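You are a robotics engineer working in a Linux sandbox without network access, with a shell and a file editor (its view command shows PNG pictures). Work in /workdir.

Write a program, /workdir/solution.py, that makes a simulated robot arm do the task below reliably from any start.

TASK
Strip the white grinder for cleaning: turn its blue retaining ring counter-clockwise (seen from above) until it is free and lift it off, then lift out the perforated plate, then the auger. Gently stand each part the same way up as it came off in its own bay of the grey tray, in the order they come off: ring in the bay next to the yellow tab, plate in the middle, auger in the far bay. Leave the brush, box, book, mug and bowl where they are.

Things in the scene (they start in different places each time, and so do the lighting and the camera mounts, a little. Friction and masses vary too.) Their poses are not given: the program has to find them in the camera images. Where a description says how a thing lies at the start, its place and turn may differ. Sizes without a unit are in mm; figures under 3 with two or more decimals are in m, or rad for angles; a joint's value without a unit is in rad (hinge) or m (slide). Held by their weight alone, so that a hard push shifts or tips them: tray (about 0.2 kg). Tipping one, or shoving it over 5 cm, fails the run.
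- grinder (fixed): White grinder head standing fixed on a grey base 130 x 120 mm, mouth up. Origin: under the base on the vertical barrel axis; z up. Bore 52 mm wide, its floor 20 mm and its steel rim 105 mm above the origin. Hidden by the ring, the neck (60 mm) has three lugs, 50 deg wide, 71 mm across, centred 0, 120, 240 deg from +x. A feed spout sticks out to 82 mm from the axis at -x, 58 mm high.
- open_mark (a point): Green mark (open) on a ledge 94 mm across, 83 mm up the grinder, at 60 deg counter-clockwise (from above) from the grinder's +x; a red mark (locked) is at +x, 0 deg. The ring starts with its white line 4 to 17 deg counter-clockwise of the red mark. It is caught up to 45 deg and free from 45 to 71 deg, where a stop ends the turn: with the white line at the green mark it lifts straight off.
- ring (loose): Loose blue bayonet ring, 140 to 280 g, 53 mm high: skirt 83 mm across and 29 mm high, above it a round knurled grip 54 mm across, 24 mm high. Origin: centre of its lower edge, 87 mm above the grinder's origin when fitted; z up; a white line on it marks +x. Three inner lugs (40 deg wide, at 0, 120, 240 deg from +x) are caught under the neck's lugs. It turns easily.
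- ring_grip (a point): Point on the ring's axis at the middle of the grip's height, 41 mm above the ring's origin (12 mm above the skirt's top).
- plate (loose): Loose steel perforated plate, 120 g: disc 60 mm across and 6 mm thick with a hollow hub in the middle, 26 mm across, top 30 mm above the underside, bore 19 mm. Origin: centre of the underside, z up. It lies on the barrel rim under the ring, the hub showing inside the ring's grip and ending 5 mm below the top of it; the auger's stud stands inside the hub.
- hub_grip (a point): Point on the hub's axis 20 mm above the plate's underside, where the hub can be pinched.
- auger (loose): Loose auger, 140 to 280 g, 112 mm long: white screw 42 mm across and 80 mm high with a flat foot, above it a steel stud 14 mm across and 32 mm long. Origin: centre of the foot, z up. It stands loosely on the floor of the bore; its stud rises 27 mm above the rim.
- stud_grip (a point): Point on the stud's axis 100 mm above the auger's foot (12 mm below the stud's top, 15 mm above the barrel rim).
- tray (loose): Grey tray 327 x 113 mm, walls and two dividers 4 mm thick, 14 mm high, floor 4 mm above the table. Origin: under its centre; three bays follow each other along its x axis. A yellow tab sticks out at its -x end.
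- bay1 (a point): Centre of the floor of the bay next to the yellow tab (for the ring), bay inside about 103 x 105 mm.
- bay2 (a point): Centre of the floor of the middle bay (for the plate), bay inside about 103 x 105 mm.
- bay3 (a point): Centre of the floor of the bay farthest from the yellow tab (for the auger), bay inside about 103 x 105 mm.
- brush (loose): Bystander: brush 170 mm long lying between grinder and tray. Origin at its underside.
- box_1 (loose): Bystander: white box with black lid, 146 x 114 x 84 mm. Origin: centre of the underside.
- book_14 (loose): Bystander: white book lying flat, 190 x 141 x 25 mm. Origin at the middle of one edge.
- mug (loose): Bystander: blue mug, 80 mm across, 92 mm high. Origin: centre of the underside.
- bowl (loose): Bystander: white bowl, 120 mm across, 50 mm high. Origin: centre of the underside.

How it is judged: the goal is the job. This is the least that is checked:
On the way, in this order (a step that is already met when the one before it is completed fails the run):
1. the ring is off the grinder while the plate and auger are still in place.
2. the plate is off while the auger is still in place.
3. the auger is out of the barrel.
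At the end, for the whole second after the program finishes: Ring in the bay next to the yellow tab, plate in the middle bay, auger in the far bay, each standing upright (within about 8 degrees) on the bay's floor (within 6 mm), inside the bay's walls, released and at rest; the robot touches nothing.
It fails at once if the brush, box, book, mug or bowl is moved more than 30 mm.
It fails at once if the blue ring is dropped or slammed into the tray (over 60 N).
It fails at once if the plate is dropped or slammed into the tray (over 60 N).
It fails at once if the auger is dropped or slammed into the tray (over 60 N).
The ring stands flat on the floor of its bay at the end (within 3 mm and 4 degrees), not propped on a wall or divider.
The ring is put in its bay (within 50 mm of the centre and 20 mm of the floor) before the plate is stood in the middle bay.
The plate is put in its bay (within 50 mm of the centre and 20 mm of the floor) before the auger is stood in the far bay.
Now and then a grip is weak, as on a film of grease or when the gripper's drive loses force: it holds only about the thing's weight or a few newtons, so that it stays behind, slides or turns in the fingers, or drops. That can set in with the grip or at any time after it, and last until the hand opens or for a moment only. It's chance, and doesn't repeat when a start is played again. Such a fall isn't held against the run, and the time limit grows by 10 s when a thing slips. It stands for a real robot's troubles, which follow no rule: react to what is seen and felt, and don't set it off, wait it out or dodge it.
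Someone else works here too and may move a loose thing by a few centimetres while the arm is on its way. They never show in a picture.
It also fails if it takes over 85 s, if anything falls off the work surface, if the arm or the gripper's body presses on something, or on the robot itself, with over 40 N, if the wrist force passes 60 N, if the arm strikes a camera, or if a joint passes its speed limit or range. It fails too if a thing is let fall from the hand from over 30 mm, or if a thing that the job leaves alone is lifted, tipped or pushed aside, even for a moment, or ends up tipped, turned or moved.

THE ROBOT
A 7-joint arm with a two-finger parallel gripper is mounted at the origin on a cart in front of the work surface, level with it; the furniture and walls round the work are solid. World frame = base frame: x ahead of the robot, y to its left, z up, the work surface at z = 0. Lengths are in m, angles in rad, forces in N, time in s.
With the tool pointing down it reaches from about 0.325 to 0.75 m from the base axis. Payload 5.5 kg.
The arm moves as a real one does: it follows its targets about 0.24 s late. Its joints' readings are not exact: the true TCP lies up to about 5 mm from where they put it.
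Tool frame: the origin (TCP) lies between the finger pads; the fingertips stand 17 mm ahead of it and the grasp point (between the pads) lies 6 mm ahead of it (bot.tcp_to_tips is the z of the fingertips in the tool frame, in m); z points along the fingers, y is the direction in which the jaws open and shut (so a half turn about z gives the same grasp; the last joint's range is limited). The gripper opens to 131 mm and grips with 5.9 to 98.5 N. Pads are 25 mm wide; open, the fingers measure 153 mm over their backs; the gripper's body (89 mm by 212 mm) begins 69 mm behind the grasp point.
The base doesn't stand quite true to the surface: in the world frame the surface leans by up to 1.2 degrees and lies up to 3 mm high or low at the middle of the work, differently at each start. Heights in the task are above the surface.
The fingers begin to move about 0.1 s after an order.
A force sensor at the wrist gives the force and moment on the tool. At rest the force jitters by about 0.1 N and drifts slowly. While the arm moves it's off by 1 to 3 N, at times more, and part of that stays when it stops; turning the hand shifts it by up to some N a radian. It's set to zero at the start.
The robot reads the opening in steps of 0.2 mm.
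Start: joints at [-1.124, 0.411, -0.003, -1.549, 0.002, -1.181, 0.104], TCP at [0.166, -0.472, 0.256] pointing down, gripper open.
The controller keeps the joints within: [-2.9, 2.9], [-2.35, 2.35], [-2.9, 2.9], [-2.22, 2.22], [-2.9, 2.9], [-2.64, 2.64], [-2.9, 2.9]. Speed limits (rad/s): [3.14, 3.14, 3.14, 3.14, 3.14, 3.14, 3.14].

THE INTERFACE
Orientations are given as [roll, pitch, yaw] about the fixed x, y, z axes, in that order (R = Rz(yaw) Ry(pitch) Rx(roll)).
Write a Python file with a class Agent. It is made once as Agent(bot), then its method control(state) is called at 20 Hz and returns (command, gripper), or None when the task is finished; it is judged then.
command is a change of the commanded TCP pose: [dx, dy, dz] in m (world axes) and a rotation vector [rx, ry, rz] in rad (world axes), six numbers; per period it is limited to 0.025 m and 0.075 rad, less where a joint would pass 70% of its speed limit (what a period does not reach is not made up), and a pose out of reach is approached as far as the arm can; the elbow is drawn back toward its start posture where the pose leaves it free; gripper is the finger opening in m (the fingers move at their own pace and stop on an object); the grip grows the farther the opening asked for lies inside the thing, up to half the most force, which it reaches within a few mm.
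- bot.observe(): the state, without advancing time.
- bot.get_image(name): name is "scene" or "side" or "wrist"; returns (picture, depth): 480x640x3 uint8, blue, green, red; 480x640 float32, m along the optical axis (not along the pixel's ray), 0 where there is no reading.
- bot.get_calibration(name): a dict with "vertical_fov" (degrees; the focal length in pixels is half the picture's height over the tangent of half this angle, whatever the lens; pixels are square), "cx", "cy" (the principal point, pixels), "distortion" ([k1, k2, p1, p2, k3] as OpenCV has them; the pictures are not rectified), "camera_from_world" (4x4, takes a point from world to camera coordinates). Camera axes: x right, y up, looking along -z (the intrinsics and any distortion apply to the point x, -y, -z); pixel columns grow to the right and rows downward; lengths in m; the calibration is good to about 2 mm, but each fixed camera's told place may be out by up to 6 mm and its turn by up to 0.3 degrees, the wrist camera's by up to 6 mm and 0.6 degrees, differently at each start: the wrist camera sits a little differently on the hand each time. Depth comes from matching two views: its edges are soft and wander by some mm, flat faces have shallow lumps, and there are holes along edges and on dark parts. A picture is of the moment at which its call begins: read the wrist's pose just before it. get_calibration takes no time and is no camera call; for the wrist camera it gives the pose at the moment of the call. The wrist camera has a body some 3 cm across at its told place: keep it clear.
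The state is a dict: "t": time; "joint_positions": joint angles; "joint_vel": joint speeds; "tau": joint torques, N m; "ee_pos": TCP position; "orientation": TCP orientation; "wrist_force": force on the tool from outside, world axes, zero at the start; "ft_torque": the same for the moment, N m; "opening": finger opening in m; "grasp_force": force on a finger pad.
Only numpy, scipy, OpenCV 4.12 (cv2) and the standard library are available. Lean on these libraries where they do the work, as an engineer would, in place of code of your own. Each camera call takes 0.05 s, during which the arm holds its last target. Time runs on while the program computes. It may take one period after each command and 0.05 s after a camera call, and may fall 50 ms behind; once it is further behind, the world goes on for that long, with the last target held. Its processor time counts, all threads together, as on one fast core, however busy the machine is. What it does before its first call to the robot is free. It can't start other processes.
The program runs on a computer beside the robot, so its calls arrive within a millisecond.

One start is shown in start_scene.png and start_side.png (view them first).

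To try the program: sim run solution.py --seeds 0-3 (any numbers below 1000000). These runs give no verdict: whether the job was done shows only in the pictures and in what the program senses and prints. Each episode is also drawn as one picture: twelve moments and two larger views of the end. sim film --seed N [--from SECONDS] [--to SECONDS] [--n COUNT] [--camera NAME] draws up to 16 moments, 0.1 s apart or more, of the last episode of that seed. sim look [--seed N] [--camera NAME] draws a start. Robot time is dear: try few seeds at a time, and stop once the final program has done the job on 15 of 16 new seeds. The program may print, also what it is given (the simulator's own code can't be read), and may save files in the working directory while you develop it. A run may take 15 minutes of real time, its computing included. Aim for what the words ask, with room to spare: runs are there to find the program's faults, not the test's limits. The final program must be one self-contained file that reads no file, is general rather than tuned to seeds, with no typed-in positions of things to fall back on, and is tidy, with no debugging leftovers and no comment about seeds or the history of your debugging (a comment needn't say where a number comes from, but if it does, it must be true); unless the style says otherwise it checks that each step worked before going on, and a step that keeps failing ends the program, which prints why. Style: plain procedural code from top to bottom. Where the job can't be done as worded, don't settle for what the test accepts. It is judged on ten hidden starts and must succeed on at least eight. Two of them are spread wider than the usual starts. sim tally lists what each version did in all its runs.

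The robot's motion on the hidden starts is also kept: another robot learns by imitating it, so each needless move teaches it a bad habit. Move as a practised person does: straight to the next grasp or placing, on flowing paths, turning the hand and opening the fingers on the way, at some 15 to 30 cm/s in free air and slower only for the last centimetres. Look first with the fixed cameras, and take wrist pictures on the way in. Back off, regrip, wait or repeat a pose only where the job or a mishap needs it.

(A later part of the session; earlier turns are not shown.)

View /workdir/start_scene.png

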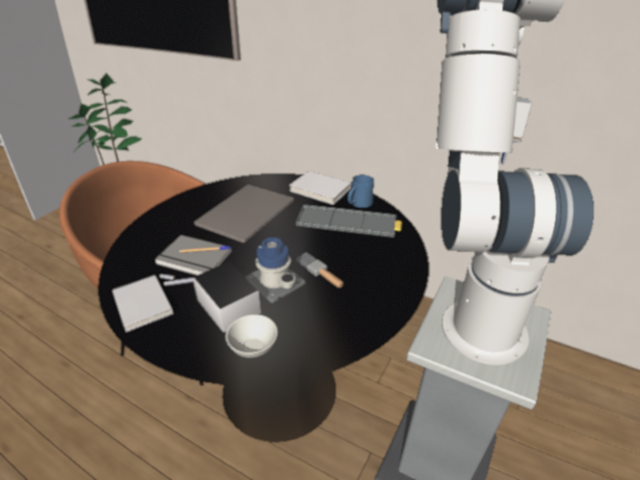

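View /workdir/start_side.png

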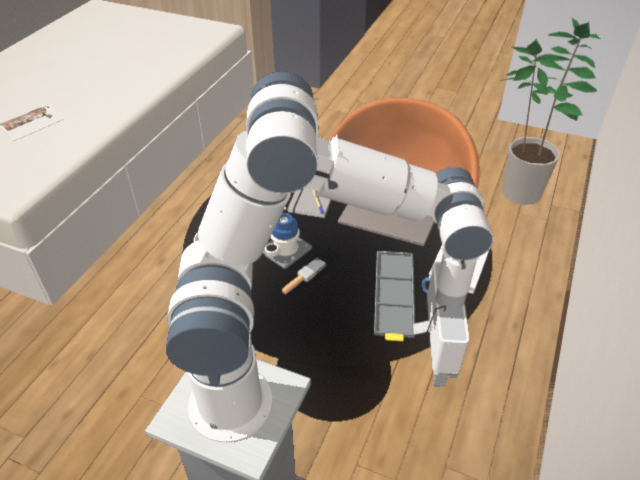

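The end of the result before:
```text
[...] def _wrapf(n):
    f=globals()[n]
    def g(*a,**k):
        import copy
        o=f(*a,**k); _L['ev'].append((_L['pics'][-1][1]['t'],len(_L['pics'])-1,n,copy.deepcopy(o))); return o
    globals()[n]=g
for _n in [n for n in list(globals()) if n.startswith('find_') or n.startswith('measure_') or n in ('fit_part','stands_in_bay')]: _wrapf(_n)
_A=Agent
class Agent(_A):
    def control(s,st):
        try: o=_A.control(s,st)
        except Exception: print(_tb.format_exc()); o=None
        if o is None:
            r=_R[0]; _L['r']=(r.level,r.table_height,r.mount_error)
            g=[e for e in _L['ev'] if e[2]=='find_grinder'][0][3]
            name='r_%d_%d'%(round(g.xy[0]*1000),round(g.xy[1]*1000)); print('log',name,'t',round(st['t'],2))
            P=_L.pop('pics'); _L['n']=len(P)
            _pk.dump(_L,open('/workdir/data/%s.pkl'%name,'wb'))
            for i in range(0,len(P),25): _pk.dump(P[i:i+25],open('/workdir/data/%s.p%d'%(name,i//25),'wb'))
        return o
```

```bash
cd /workdir && sed -n 308,560p solution.py
```

```bash
cd /workdir && sed -n 560,775p solution.py
```

```text
                                 flags=cv2.INTER_LINEAR | cv2.WARP_INVERSE_MAP)
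        _, score, _, spot = cv2.minMaxLoc(cv2.matchTemplate(aligned, template, cv2.TM_CCORR))
        found.append((score / abs(template).sum(), xy + turn @ (np.array(spot) - margin) * cell, yaw))
    return max(found, key=lambda match: match[0])


def find_tray(view, guess):
    """The tray in one picture, near the guess or anywhere in reach if there is none; or None."""
    if guess is None:
        centre = np.array([(INNER_REACH + OUTER_REACH) / 2, 0])
        half, search, yaws = 0.5, 0.38, np.arange(0, 360, 8)
    else:
        centre = guess.xy
        half, search, yaws = 0.24, 0.07, np.degrees(guess.yaw) + np.arange(-20, 21, 4)
    fine = 0.002 if guess else 0.003
    maps, plane = tray_maps(view, centre, half, fine)
    if maps is None:
        return None
    coarse = cv2.pyrDown(maps)
    _, xy, yaw = match_tray(coarse, centre, 2 * fine, centre, np.radians(yaws), search)
    turns = yaw + np.linspace(-0.6, 0.6, 7) * np.radians(yaws[1] - yaws[0])
    score, xy, yaw = match_tray(maps, centre, fine, xy, turns, 0.012)
    return Record(xy=xy, yaw=wrap(yaw), plane=plane, score=score) if score > TRAY_MATCH else None


def bay_centre(tray, part):
    xy = tray.xy + (part.bay - 1) * BAY_PITCH * heading(tray.yaw)
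    return np.r_[xy, tray.plane @ np.r_[xy, 1] + TRAY_FLOOR]


def find_top_in_hand(view, part):
    """How far along the fingers the held part's top lies, or None if nothing shows there."""
    x, y, z = np.moveaxis(in_tool_frame(view, view.points[240::2, 200:440:2]), -1, 0)
    between = (abs(y) < 0.3 * part.width) & (abs(x) < part.width / 2) & (z > -0.015) & (z < TIPS + 0.004)
    return np.percentile(z[between], 10) if between.sum() > 20 else None


# ---------------------------------------------------------------- finding a fallen part

def raised_points(view, lowest):
    """The points of a picture that stand on the table above a height, without the hand."""
    points = view.points
    depth = ((points - view.eye) @ view.axes[:, 2]).astype(np.float32)
    jump = cv2.morphologyEx(np.nan_to_num(depth), cv2.MORPH_GRADIENT, np.ones((2, 2), np.uint8))
    points = points[(points[..., 2] > lowest) & (points[..., 2] < 0.18) & (jump < 0.012 * depth + 0.002)]
    points = points[(np.hypot(*points[:, :2].T) > 0.2) & (np.hypot(*points[:, :2].T) < 1.0)]
    return points[~is_hand(view, points)]


def find_strays(view, world, part, near):
    """Heaps of points that were not there at the start and could be the part, nearest first."""
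    ground = world.grinder.z if view.name == "wrist" else 0.0
    points = raised_points(view, ground + TRAY_RIM + 0.005)
    above = points - [0, 0, ground]
    radius = np.hypot(*(points[:, :2] - world.grinder.xy).T)
    tolerance = [0.012, 0.012, 0.004]
    known = cKDTree(world.clutter / tolerance).query(above / tolerance, distance_upper_bound=1)[0] < np.inf
    known |= (radius < 0.05) & (above[:, 2] < RIM_HEIGHT + 0.003)
    for other in PARTS[part.bay + 1:]:
        known |= (radius < other.width / 2 + 0.005) & (above[:, 2] < other.seat + other.height + 0.003)
    for other in PARTS[:part.bay]:
        apart = points - bay_centre(world.tray, other)
        known |= (np.hypot(*apart[:, :2].T) < other.radius + 0.008) & (apart[:, 2] < other.height + 0.004)
    points = points[~known]

    cells = np.clip(((points[:, :2] + 1) / 0.005).astype(int), 0, 399)
    taken = np.zeros((400, 400), np.uint8)
    taken[tuple(cells.T)] = 1
    count, labels = cv2.connectedComponents(cv2.dilate(taken, np.ones((2, 2), np.uint8)))
    heaps = [points[labels[tuple(cells.T)] == label] for label in range(1, count)]
    least = 100 if view.name == "wrist" else 20
    heaps = [heap for heap in heaps if len(heap) > least and np.ptp(heap[:, :2], axis=0).max() < 0.16
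             and np.percentile(heap[:, 2], 80) > ground + 0.026]
    if part is PLATE:
        # The disc is lower than the tray's walls, so it is gathered from round the hub.
        low = raised_points(view, ground + 0.003)
        low = low[low[:, 2] < ground + TRAY_RIM + 0.005]
        heaps = [np.vstack([heap, low[np.hypot(*(low - heap.mean(0))[:, :2].T) < 0.024]]) for heap in heaps]
    return sorted(heaps, key=lambda heap: np.linalg.norm(heap[:, :2].mean(0) - near))


def distance_to_part(points, part, top, axis):
    """Signed distance of the points from the part: a stub and a body round a common bore."""
    down = (top - points) @ axis
    out = np.linalg.norm(points - top + down[:, None] * axis, axis=1)
    inner = part.bore / 2 - out if part.bore else -np.inf
    distances = []
    for radius, start in ((part.width / 2, 0), (part.radius, part.stub)):
        across, along = np.maximum(out - radius, inner), np.maximum(start - down, down - part.height)
        distances.append(np.hypot(np.maximum(across, 0), np.maximum(along, 0))
                         + np.minimum(np.maximum(across, along), 0))
    return np.minimum(*distances)


def fit_part(part, heap, eye):
    """Top and axis of the part that explains a heap seen from eye; None unless its stub shows."""
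    points = heap[np.linspace(0, len(heap) - 1, 300).astype(int)].astype(float)
    sight = (heap.mean(0) - eye) / np.linalg.norm(heap.mean(0) - eye)

    def misfit(guess):
        length = np.linalg.norm(guess[3:])
        top, axis = guess[:3], guess[3:] / length
        error = distance_to_part(points, part, top, axis)
        if part is AUGER:
            # Its points may lie on a flight, between core and outline, but hardly behind its axis.
            inner = distance_to_part(points, AUGER_CORE, top, axis)
            on_flight = np.maximum(np.minimum(-error, inner), 0)
            across = sight - (sight @ axis) * axis
            behind = np.maximum((points - top) @ across, 0) * (across @ across)
            error = np.maximum(error, 0) - np.minimum(inner, 0) + 0.2 * on_flight + 0.3 * behind
        return np.r_[error, 0.01 * (length - 1)]

    def refine(start, steps):
        return least_squares(misfit, start, loss="soft_l1", f_scale=0.001, max_nfev=steps,
                             x_scale=[0.03] * 3 + [1] * 3)

    fits = []
    for lean, count in ((0, 1), (0.45, 5), (1.57, 6)):
        for angle in np.arange(count) * 2 * np.pi / count:
            axis = np.r_[np.sin(lean) * heading(angle), np.cos(lean)]
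            centre = heap.mean(0) + sight * np.sin(lean) * part.radius / 2
            fits.append(refine(np.r_[centre + axis * np.percentile((heap - centre) @ axis, 98), axis], 12))
    fits = [fit for fit in fits if fit.x[5] > -0.4]
    finals = [refine(fit.x, 40) for fit in sorted(fits, key=lambda fit: fit.cost)[:3]]
    best = min(finals, key=lambda fit: fit.cost, default=None)
    if best is None or np.percentile(abs(best.fun), 75) > 0.002:
        return None
    top, axis = best.x[:3], best.x[3:] / np.linalg.norm(best.x[3:])
    along = (heap - top) @ axis
    on_stub = (along > -part.stub / 2) & (distance_to_part(heap, part, top, axis) < 0.002)
    return (top + np.percentile(along[on_stub], 90) * axis, axis) if on_stub.sum() > 40 else None


# ---------------------------------------------------------------- moving
# The planned path is a sum of smooth strokes, so that moves blend and can be corrected in flight.

def planned(robot, time=np.inf):
    """The planned pose at a time; by default, where the plan ends."""
    pose = robot.origin.copy()
    for start, cruise, ramp, change in robot.strokes:
        spans = np.clip(min(time - start, cruise + ramp) - np.array([0, cruise]), 0, None)
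        covered = np.where(spans > ramp, spans - ramp / 2,
                           spans / 2 - ramp / (2 * np.pi) * np.sin(np.pi * spans / ramp))
        pose += change * (covered[0] - covered[1]) / cruise
    return pose


def remaining(robot):
    """What is left of the plan."""
    return planned(robot) - planned(robot, robot.time)


def move(robot, speed, xy=None, z=None, yaw=None, tilt=None, at=None):
    """Add a stroke to the given coordinates, now or at a later time; return when it ends."""
    end = planned(robot)
    goal = end.copy()
    for index, value in ((slice(0, 2), xy), (2, z), (slice(3, 5), tilt), (5, yaw)):
        if value is not None:
            goal[index] = value
    change = goal - end
    length = max(np.linalg.norm(change[:3]), np.linalg.norm(change[3:]) * METRES_PER_RADIAN)
    ramp = np.clip(np.sqrt(length / 0.7), 0.15, 0.35)
    cruise = max(length / speed, ramp)
    start = robot.bot.observe()["t"] if at is None else at
    robot.strokes.append((start, cruise, ramp, change))
    return start + cruise + ramp


def halt(robot, where_it_is=False):
    """Drop the rest of the plan, and if asked also the lead that the target has on the arm."""
    robot.origin = planned(robot, robot.time)
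    if where_it_is:
        robot.origin[:3] = robot.pose[:3]
    robot.strokes = []


def step(robot, touching=False):
    """Send one period of the plan and read the new state.

    A target that will be held through a camera call is set half a period further along. In free
    air the difference between the summed commands and the readings is tracked and taken out:
    quickly at first, since the controller's first target is not reported, and when it is large.
    """
    before = robot.bot.observe()["t"]
    target = planned(robot, before + PERIOD * (1.5 if 0 < robot.next_look - before <= PERIOD else 1))
    target[:2] *= max(1, INNER_REACH / np.hypot(*target[:2]))
    change = target - robot.offset - robot.sent
    change[:3] *= 0.0245 / max(0.0245, np.linalg.norm(change[:3]))
    change[3:] *= 0.073 / max(0.073, np.linalg.norm(change[3:]))
    turn = Rotation.from_matrix(tool_axes(robot.sent + change) @ tool_axes(robot.sent).T).as_rotvec()
    robot.sent = robot.sent + change
    robot.history = robot.history[-9:] + [(before, robot.sent)]
    yield np.r_[robot.level.T @ change[:3], robot.level.T @ turn], robot.grip

    state = robot.bot.observe()
    for time in np.arange(robot.time + 0.005, state["t"], 0.01) - ARM_DELAY:
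        due = [sent for when, sent in robot.history if when <= time] or [robot.history[0][1]]
        robot.expected += (due[-1] - robot.expected) * (1 - np.exp(-0.01 / ARM_SMOOTHING))
    yaw = robot.pose[5]
    robot.time, robot.pose, robot.opening = state["t"], read_pose(robot, state), state["opening"]
    robot.pose[5] = yaw + wrap(robot.pose[5] - yaw)
    robot.force, robot.torque = robot.level @ state["wrist_force"], robot.level @ state["ft_torque"]
    if not touching:
        robot.free_steps += 1
        error, usual = robot.pose - robot.expected - robot.offset, np.repeat([0.008, 0.05], 3)
        robot.offset += error / min(robot.free_steps, 60) + 0.15 * (error - np.clip(error, -usual, usual))


def comply(robot, axes=(1, 1, 1)):
    """One period in contact, giving way to the force that exceeds a dead band."""
    push = (robot.force - robot.free_force) * axes
    push -= np.clip(push, -2, 2)
    robot.origin[:3] += np.clip(2e-5 * push, -0.0005, 0.0005)
    yield from step(robot, touching=True)


def follow(robot, until):
    """Follow the plan until a time. Stops and returns False if the hand runs into something."""
    free_force = robot.force
    while robot.time < until:
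        yield from step(robot)
        if np.linalg.norm(robot.force - free_force) > JAM_FORCE / 2:
            halt(robot, where_it_is=True)
            return False
    return True


def allowed_yaws(xy, spare=0.0):
    """The yaws that the last joint allows at xy, with an angle to spare counter-clockwise."""
    return np.arctan2(xy[1], xy[0]) + np.arange(-WRIST_RANGE, WRIST_RANGE - spare, 0.02)


def yaw_for_tray(tray, bay, pitch, yaw):
    """The reachable yaw nearest to a given one that keeps the long gripper body in line with the tray."""
    bearing = np.arctan2(bay[1], bay[0])
    square = bearing + wrap(tray.yaw + np.array([1, -1]) * np.pi / 2 - bearing)
    yaws = np.clip(square, bearing - WRIST_RANGE, bearing + WRIST_RANGE)
    wrist_reach = np.hypot(*(bay[:2, None] + HAND_LENGTH * np.sin(pitch) * heading(yaws)))
    strain = np.maximum(wrist_reach - OUTER_REACH + 0.03, 0) + (abs(yaws - square) > 0.25)
    return yaws[np.argmin(abs(yaws - yaw) + 200 * strain)]


# ---------------------------------------------------------------- taking a part off the grinder

def seated_top(grinder, part):
    return np.r_[grinder.xy, grinder.z + part.seat + part.height]


def grasp_height(part, top):
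    return top[2] - part.bite + TIPS


def holding(robot, part):
```

```text
def holding(robot, part):
    return robot.opening > part.width - SQUEEZE / 2


def yaw_for_ring(world):
    """A yaw with the white line in the wrist camera's view, ending the turn in line with the tray."""
    grinder = world.grinder
    turn = USUAL_TURN if grinder.line is None else wrap(grinder.mark - grinder.line)
    yaws = allowed_yaws(grinder.xy, max(turn, 0) + 0.1)
    hidden = np.maximum(abs(wrap(yaws - grinder.mark + turn)) - 0.45, 0)
    at_tray = yaw_for_tray(world.tray, bay_centre(world.tray, RING), 0, yaws[hidden.argmin()] + turn + 0.4)
    return yaws[np.argmin(10 * hidden + abs(yaws + turn - at_tray))]


def look_at_ring(grinder, view):
    """Update the bearings of the white line and the open mark from a wrist picture."""
    grinder.line, mark = find_ring_angles(view, grinder)
    if mark is not None:
        grinder.mark, grinder.mark_seen = mark, True
    elif grinder.line is not None and not grinder.mark_seen:
        grinder.mark = grinder.line + USUAL_TURN


def reach_for(robot, world, part):
    """Fly to a part on the grinder and lower the open fingers round it. Returns its top, or None."""
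    grinder = world.grinder
    top = seated_top(grinder, part)
    hover = top[2] + TIPS + 0.022
    if planned(robot)[2] < hover:
        move(robot, LIFT_SPEED, z=hover)
    while remaining(robot)[2] > 0.075:
        yield from step(robot)

    yaw = np.clip(planned(robot)[5], *allowed_yaws(top)[[0, -1]])
    if part is RING:
        yaw = yaw_for_ring(world)
    robot.grip = part.spread
    arrival = move(robot, TRAVEL_SPEED, xy=top[:2], yaw=yaw, tilt=(0, 0))
    fall_time = (planned(robot)[2] - hover) / LIFT_SPEED + 0.25
    move(robot, LIFT_SPEED, z=hover, at=max(robot.time, arrival - fall_time))

    # The descent waits for a sighting unless the grinder has already been seen from close by.
    known = grinder.touched and part is not RING
    seen, lowered, robot.next_look = False, None, arrival - (0.1 if known else 0.7)
    while seen or robot.time < arrival + 1.0:
        if robot.time >= robot.next_look and (not seen or robot.pose[2] - TIPS > top[2] - 0.002):
            view = take_picture(robot, "wrist")
            robot.next_look = robot.time + LOOK_INTERVAL
            found = find_top(view, part, top, 0.012 if seen or known else 0.035)
            if found is not None and grinder.touched and abs(found[2] - seated_top(grinder, part)[2]) > 0.005:
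                break
            if found is not None:
                if not grinder.touched:
                    grinder.xy, grinder.z = found[:2], found[2] - part.seat - part.height
                if part is RING:
                    look_at_ring(grinder, view)
                    if grinder.line is not None and abs(wrap(yaw - grinder.line)) > 0.6:
                        yaw = yaw_for_ring(world)
                move(robot, TRAVEL_SPEED, xy=found[:2], z=planned(robot)[2] + found[2] - top[2], yaw=yaw)
                seen, top = True, found

        left, error = remaining(robot), abs(robot.pose - planned(robot))
        if not lowered and (seen or known) and np.hypot(*left[:2]) < 0.012 and abs(left[2]) < 0.015:
            lowered = move(robot, CLOSE_SPEED, z=grasp_height(part, top))
        elif lowered and seen:
            there = np.hypot(*error[:2]) < 0.002 and error[2] < 0.004 and error[5] < 0.05
            if there or (robot.time > lowered + 0.8 and error[:3].max() < 0.005):
                return top
            if robot.time > lowered + 3.0:
                break
        yield from step(robot)
        if robot.force[2] > JAM_FORCE / 2:
            break
    halt(robot, where_it_is=True)
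    return None


def close_on(robot, part):
    """Close the fingers, letting the hand centre itself. Returns whether the part is between them."""
    robot.grip, robot.free_force = part.width - SQUEEZE, robot.force
    deadline, before = robot.time + 1.0, np.inf
    while robot.time < deadline:
        yield from comply(robot)
        if robot.opening < part.width + 0.003 and abs(robot.opening - before) < 0.0003:
            break
        before = robot.opening
    return holding(robot, part) and robot.opening < part.width + 0.004


def open_from(robot, part):
    """Open the fingers until they are clear of the part."""
    robot.grip = max(robot.grip, part.spread)
    deadline = robot.time + 1.5
    while robot.opening < part.width + 0.003:
        if robot.time > deadline:
            raise GiveUp("the fingers do not open")
        yield from step(robot, touching=True)


def unlock_ring(robot, world):
    """Turn the gripped ring until its line is seen at the open mark. Returns whether it is."""
    grinder = world.grinder
    for _ in range(TRIES):
        if grinder.line is None or not grinder.mark_seen:
            look_at_ring(grinder, take_picture(robot, "wrist"))
        if grinder.line is None or not grinder.mark_seen:
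            return False
        if abs(wrap(grinder.mark - grinder.line)) < 0.07:
            return True
        goal = planned(robot)[5] + wrap(grinder.mark - grinder.line)
        free_torque = robot.torque[2]
        deadline = move(robot, TURN_SPEED, yaw=goal, z=planned(robot)[2] + TURN_SAG) + 0.6
        while abs(goal - robot.pose[5]) > 0.05 and robot.time < deadline:
            yield from comply(robot)
            if abs(robot.torque[2] - free_torque) > STOP_TORQUE:
                halt(robot)
                robot.origin[5] = goal = robot.pose[5]
        look_at_ring(grinder, take_picture(robot, "wrist"))
        if grinder.line is not None and abs(wrap(grinder.mark - grinder.line)) < 0.14:
            return True

        print("ring: it did not follow the turn, regripping")
        yield from open_from(robot, RING)
        height = grasp_height(RING, seated_top(grinder, RING))
        end = move(robot, TRAVEL_SPEED, xy=grinder.xy, z=height, yaw=yaw_for_ring(world))
        if not (yield from follow(robot, end + 0.2)):
            return False
        look_at_ring(grinder, take_picture(robot, "wrist"))
        if not (yield from close_on(robot, RING)):
            return False
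    return False


def lift(robot, part, height):
    """Raise the gripped part until it is nearly at a TCP height. Returns whether it comes along."""
    start = robot.pose[2]
    move(robot, LIFT_SPEED, z=height)
    while remaining(robot)[2] > 0.016 and holding(robot, part):
        yield from comply(robot, axes=(1, 1, 0))
        if robot.free_force[2] - robot.force[2] > JAM_FORCE:
            halt(robot, where_it_is=True)
            end = move(robot, LANDING_SPEED, z=start + 0.002)
            while robot.time < end:
                yield from comply(robot)
            return False
    return holding(robot, part)


def take_off_grinder(robot, world, part):
    """Take a part off the grinder. Returns how far its underside hangs below the TCP, or None."""
    top = yield from reach_for(robot, world, part)
    if top is None:
        if not world.grinder.touched:
            raise GiveUp("the fingers could not be brought round the ring")
        print(f"{part.name}: it is not in its place on the grinder")
        return None
    world.grinder.touched = True
    if not (yield from close_on(robot, part)):
        print(f"{part.name}: it is not between the fingers")
        return None
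    if part is RING and not (yield from unlock_ring(robot, world)):
        print("ring: its white line is not seen at the open mark")
        return None
    hang = robot.pose[2] - top[2] + part.height
    if not (yield from lift(robot, part, world.grinder.z + part.clear + hang + 0.026)):
        print(f"{part.name}: it did not come up with the hand")
        return None
    return hang


# ---------------------------------------------------------------- standing it in the tray

def carry_to_bay(robot, world, part, hang):
    """Carry the part to its bay, watching the tray, until it touches down. Returns whether it has."""
    bay = bay_centre(world.tray, part)
    upright_hand = abs(planned(robot)[4]) < 0.1
    yaw = yaw_for_tray(world.tray, bay, *planned(robot)[4:])
    arrival = move(robot, TRAVEL_SPEED, xy=bay[:2], yaw=yaw)
    robot.next_look, seen, bumps = arrival - 0.65, False, 0
    aim = None       # the height over the floor that the underside is bound for
    landed = None    # when the last, slow stroke ends
    robot.free_force = robot.force
    while holding(robot, part):
        above = robot.pose[2] - hang - bay[2]
        if robot.time >= robot.next_look and above > 0.018:
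            view = take_picture(robot, "wrist")
            robot.next_look = robot.time + LOOK_INTERVAL
            top = find_top_in_hand(view, part) if upright_hand else None
            hang = hang if top is None else top + part.height
            tray = find_tray(view, world.tray)
            if tray is not None:
                yaw = np.clip(yaw + wrap(tray.yaw - world.tray.yaw), *allowed_yaws(bay)[[0, -1]])
                seen, world.tray, bay = True, tray, bay_centre(tray, part)
            miss = np.linalg.norm(bay[:2] - planned(robot)[:2])
            if landed and miss > 0.007:
                halt(robot, where_it_is=True)
                aim, landed = 0.025, None
            if miss > 0.003:
                move(robot, TRAVEL_SPEED, xy=bay[:2], yaw=yaw)
            if aim is not None:
                move(robot, LIFT_SPEED, z=bay[2] + hang + aim)
        if not seen and robot.time > arrival + 0.5:
            world.tray = find_tray(take_picture(robot, "scene"), None)
            if world.tray is None or robot.time > arrival + 4.0:
                raise GiveUp("the tray does not show any more")
            bay = bay_centre(world.tray, part)
            yield from follow(robot, move(robot, TRAVEL_SPEED, xy=bay[:2]))

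        left = remaining(robot)
        away = np.linalg.norm(planned(robot, robot.time)[:2] - world.grinder.xy) > part.radius + 0.085
        if seen and aim is None and np.hypot(*left[:2]) < (0.09 if away else 0.008):
            aim = 0.025
            move(robot, LIFT_SPEED, z=bay[2] + hang + aim)
        elif aim is not None and not landed and (abs(left) < [0.003, 0.003, 0.015, 0.1, 0.1, 0.1]).all():
            aim = -0.005
            slowed = move(robot, LANDING_SPEED, z=bay[2] + hang + 0.005)
```

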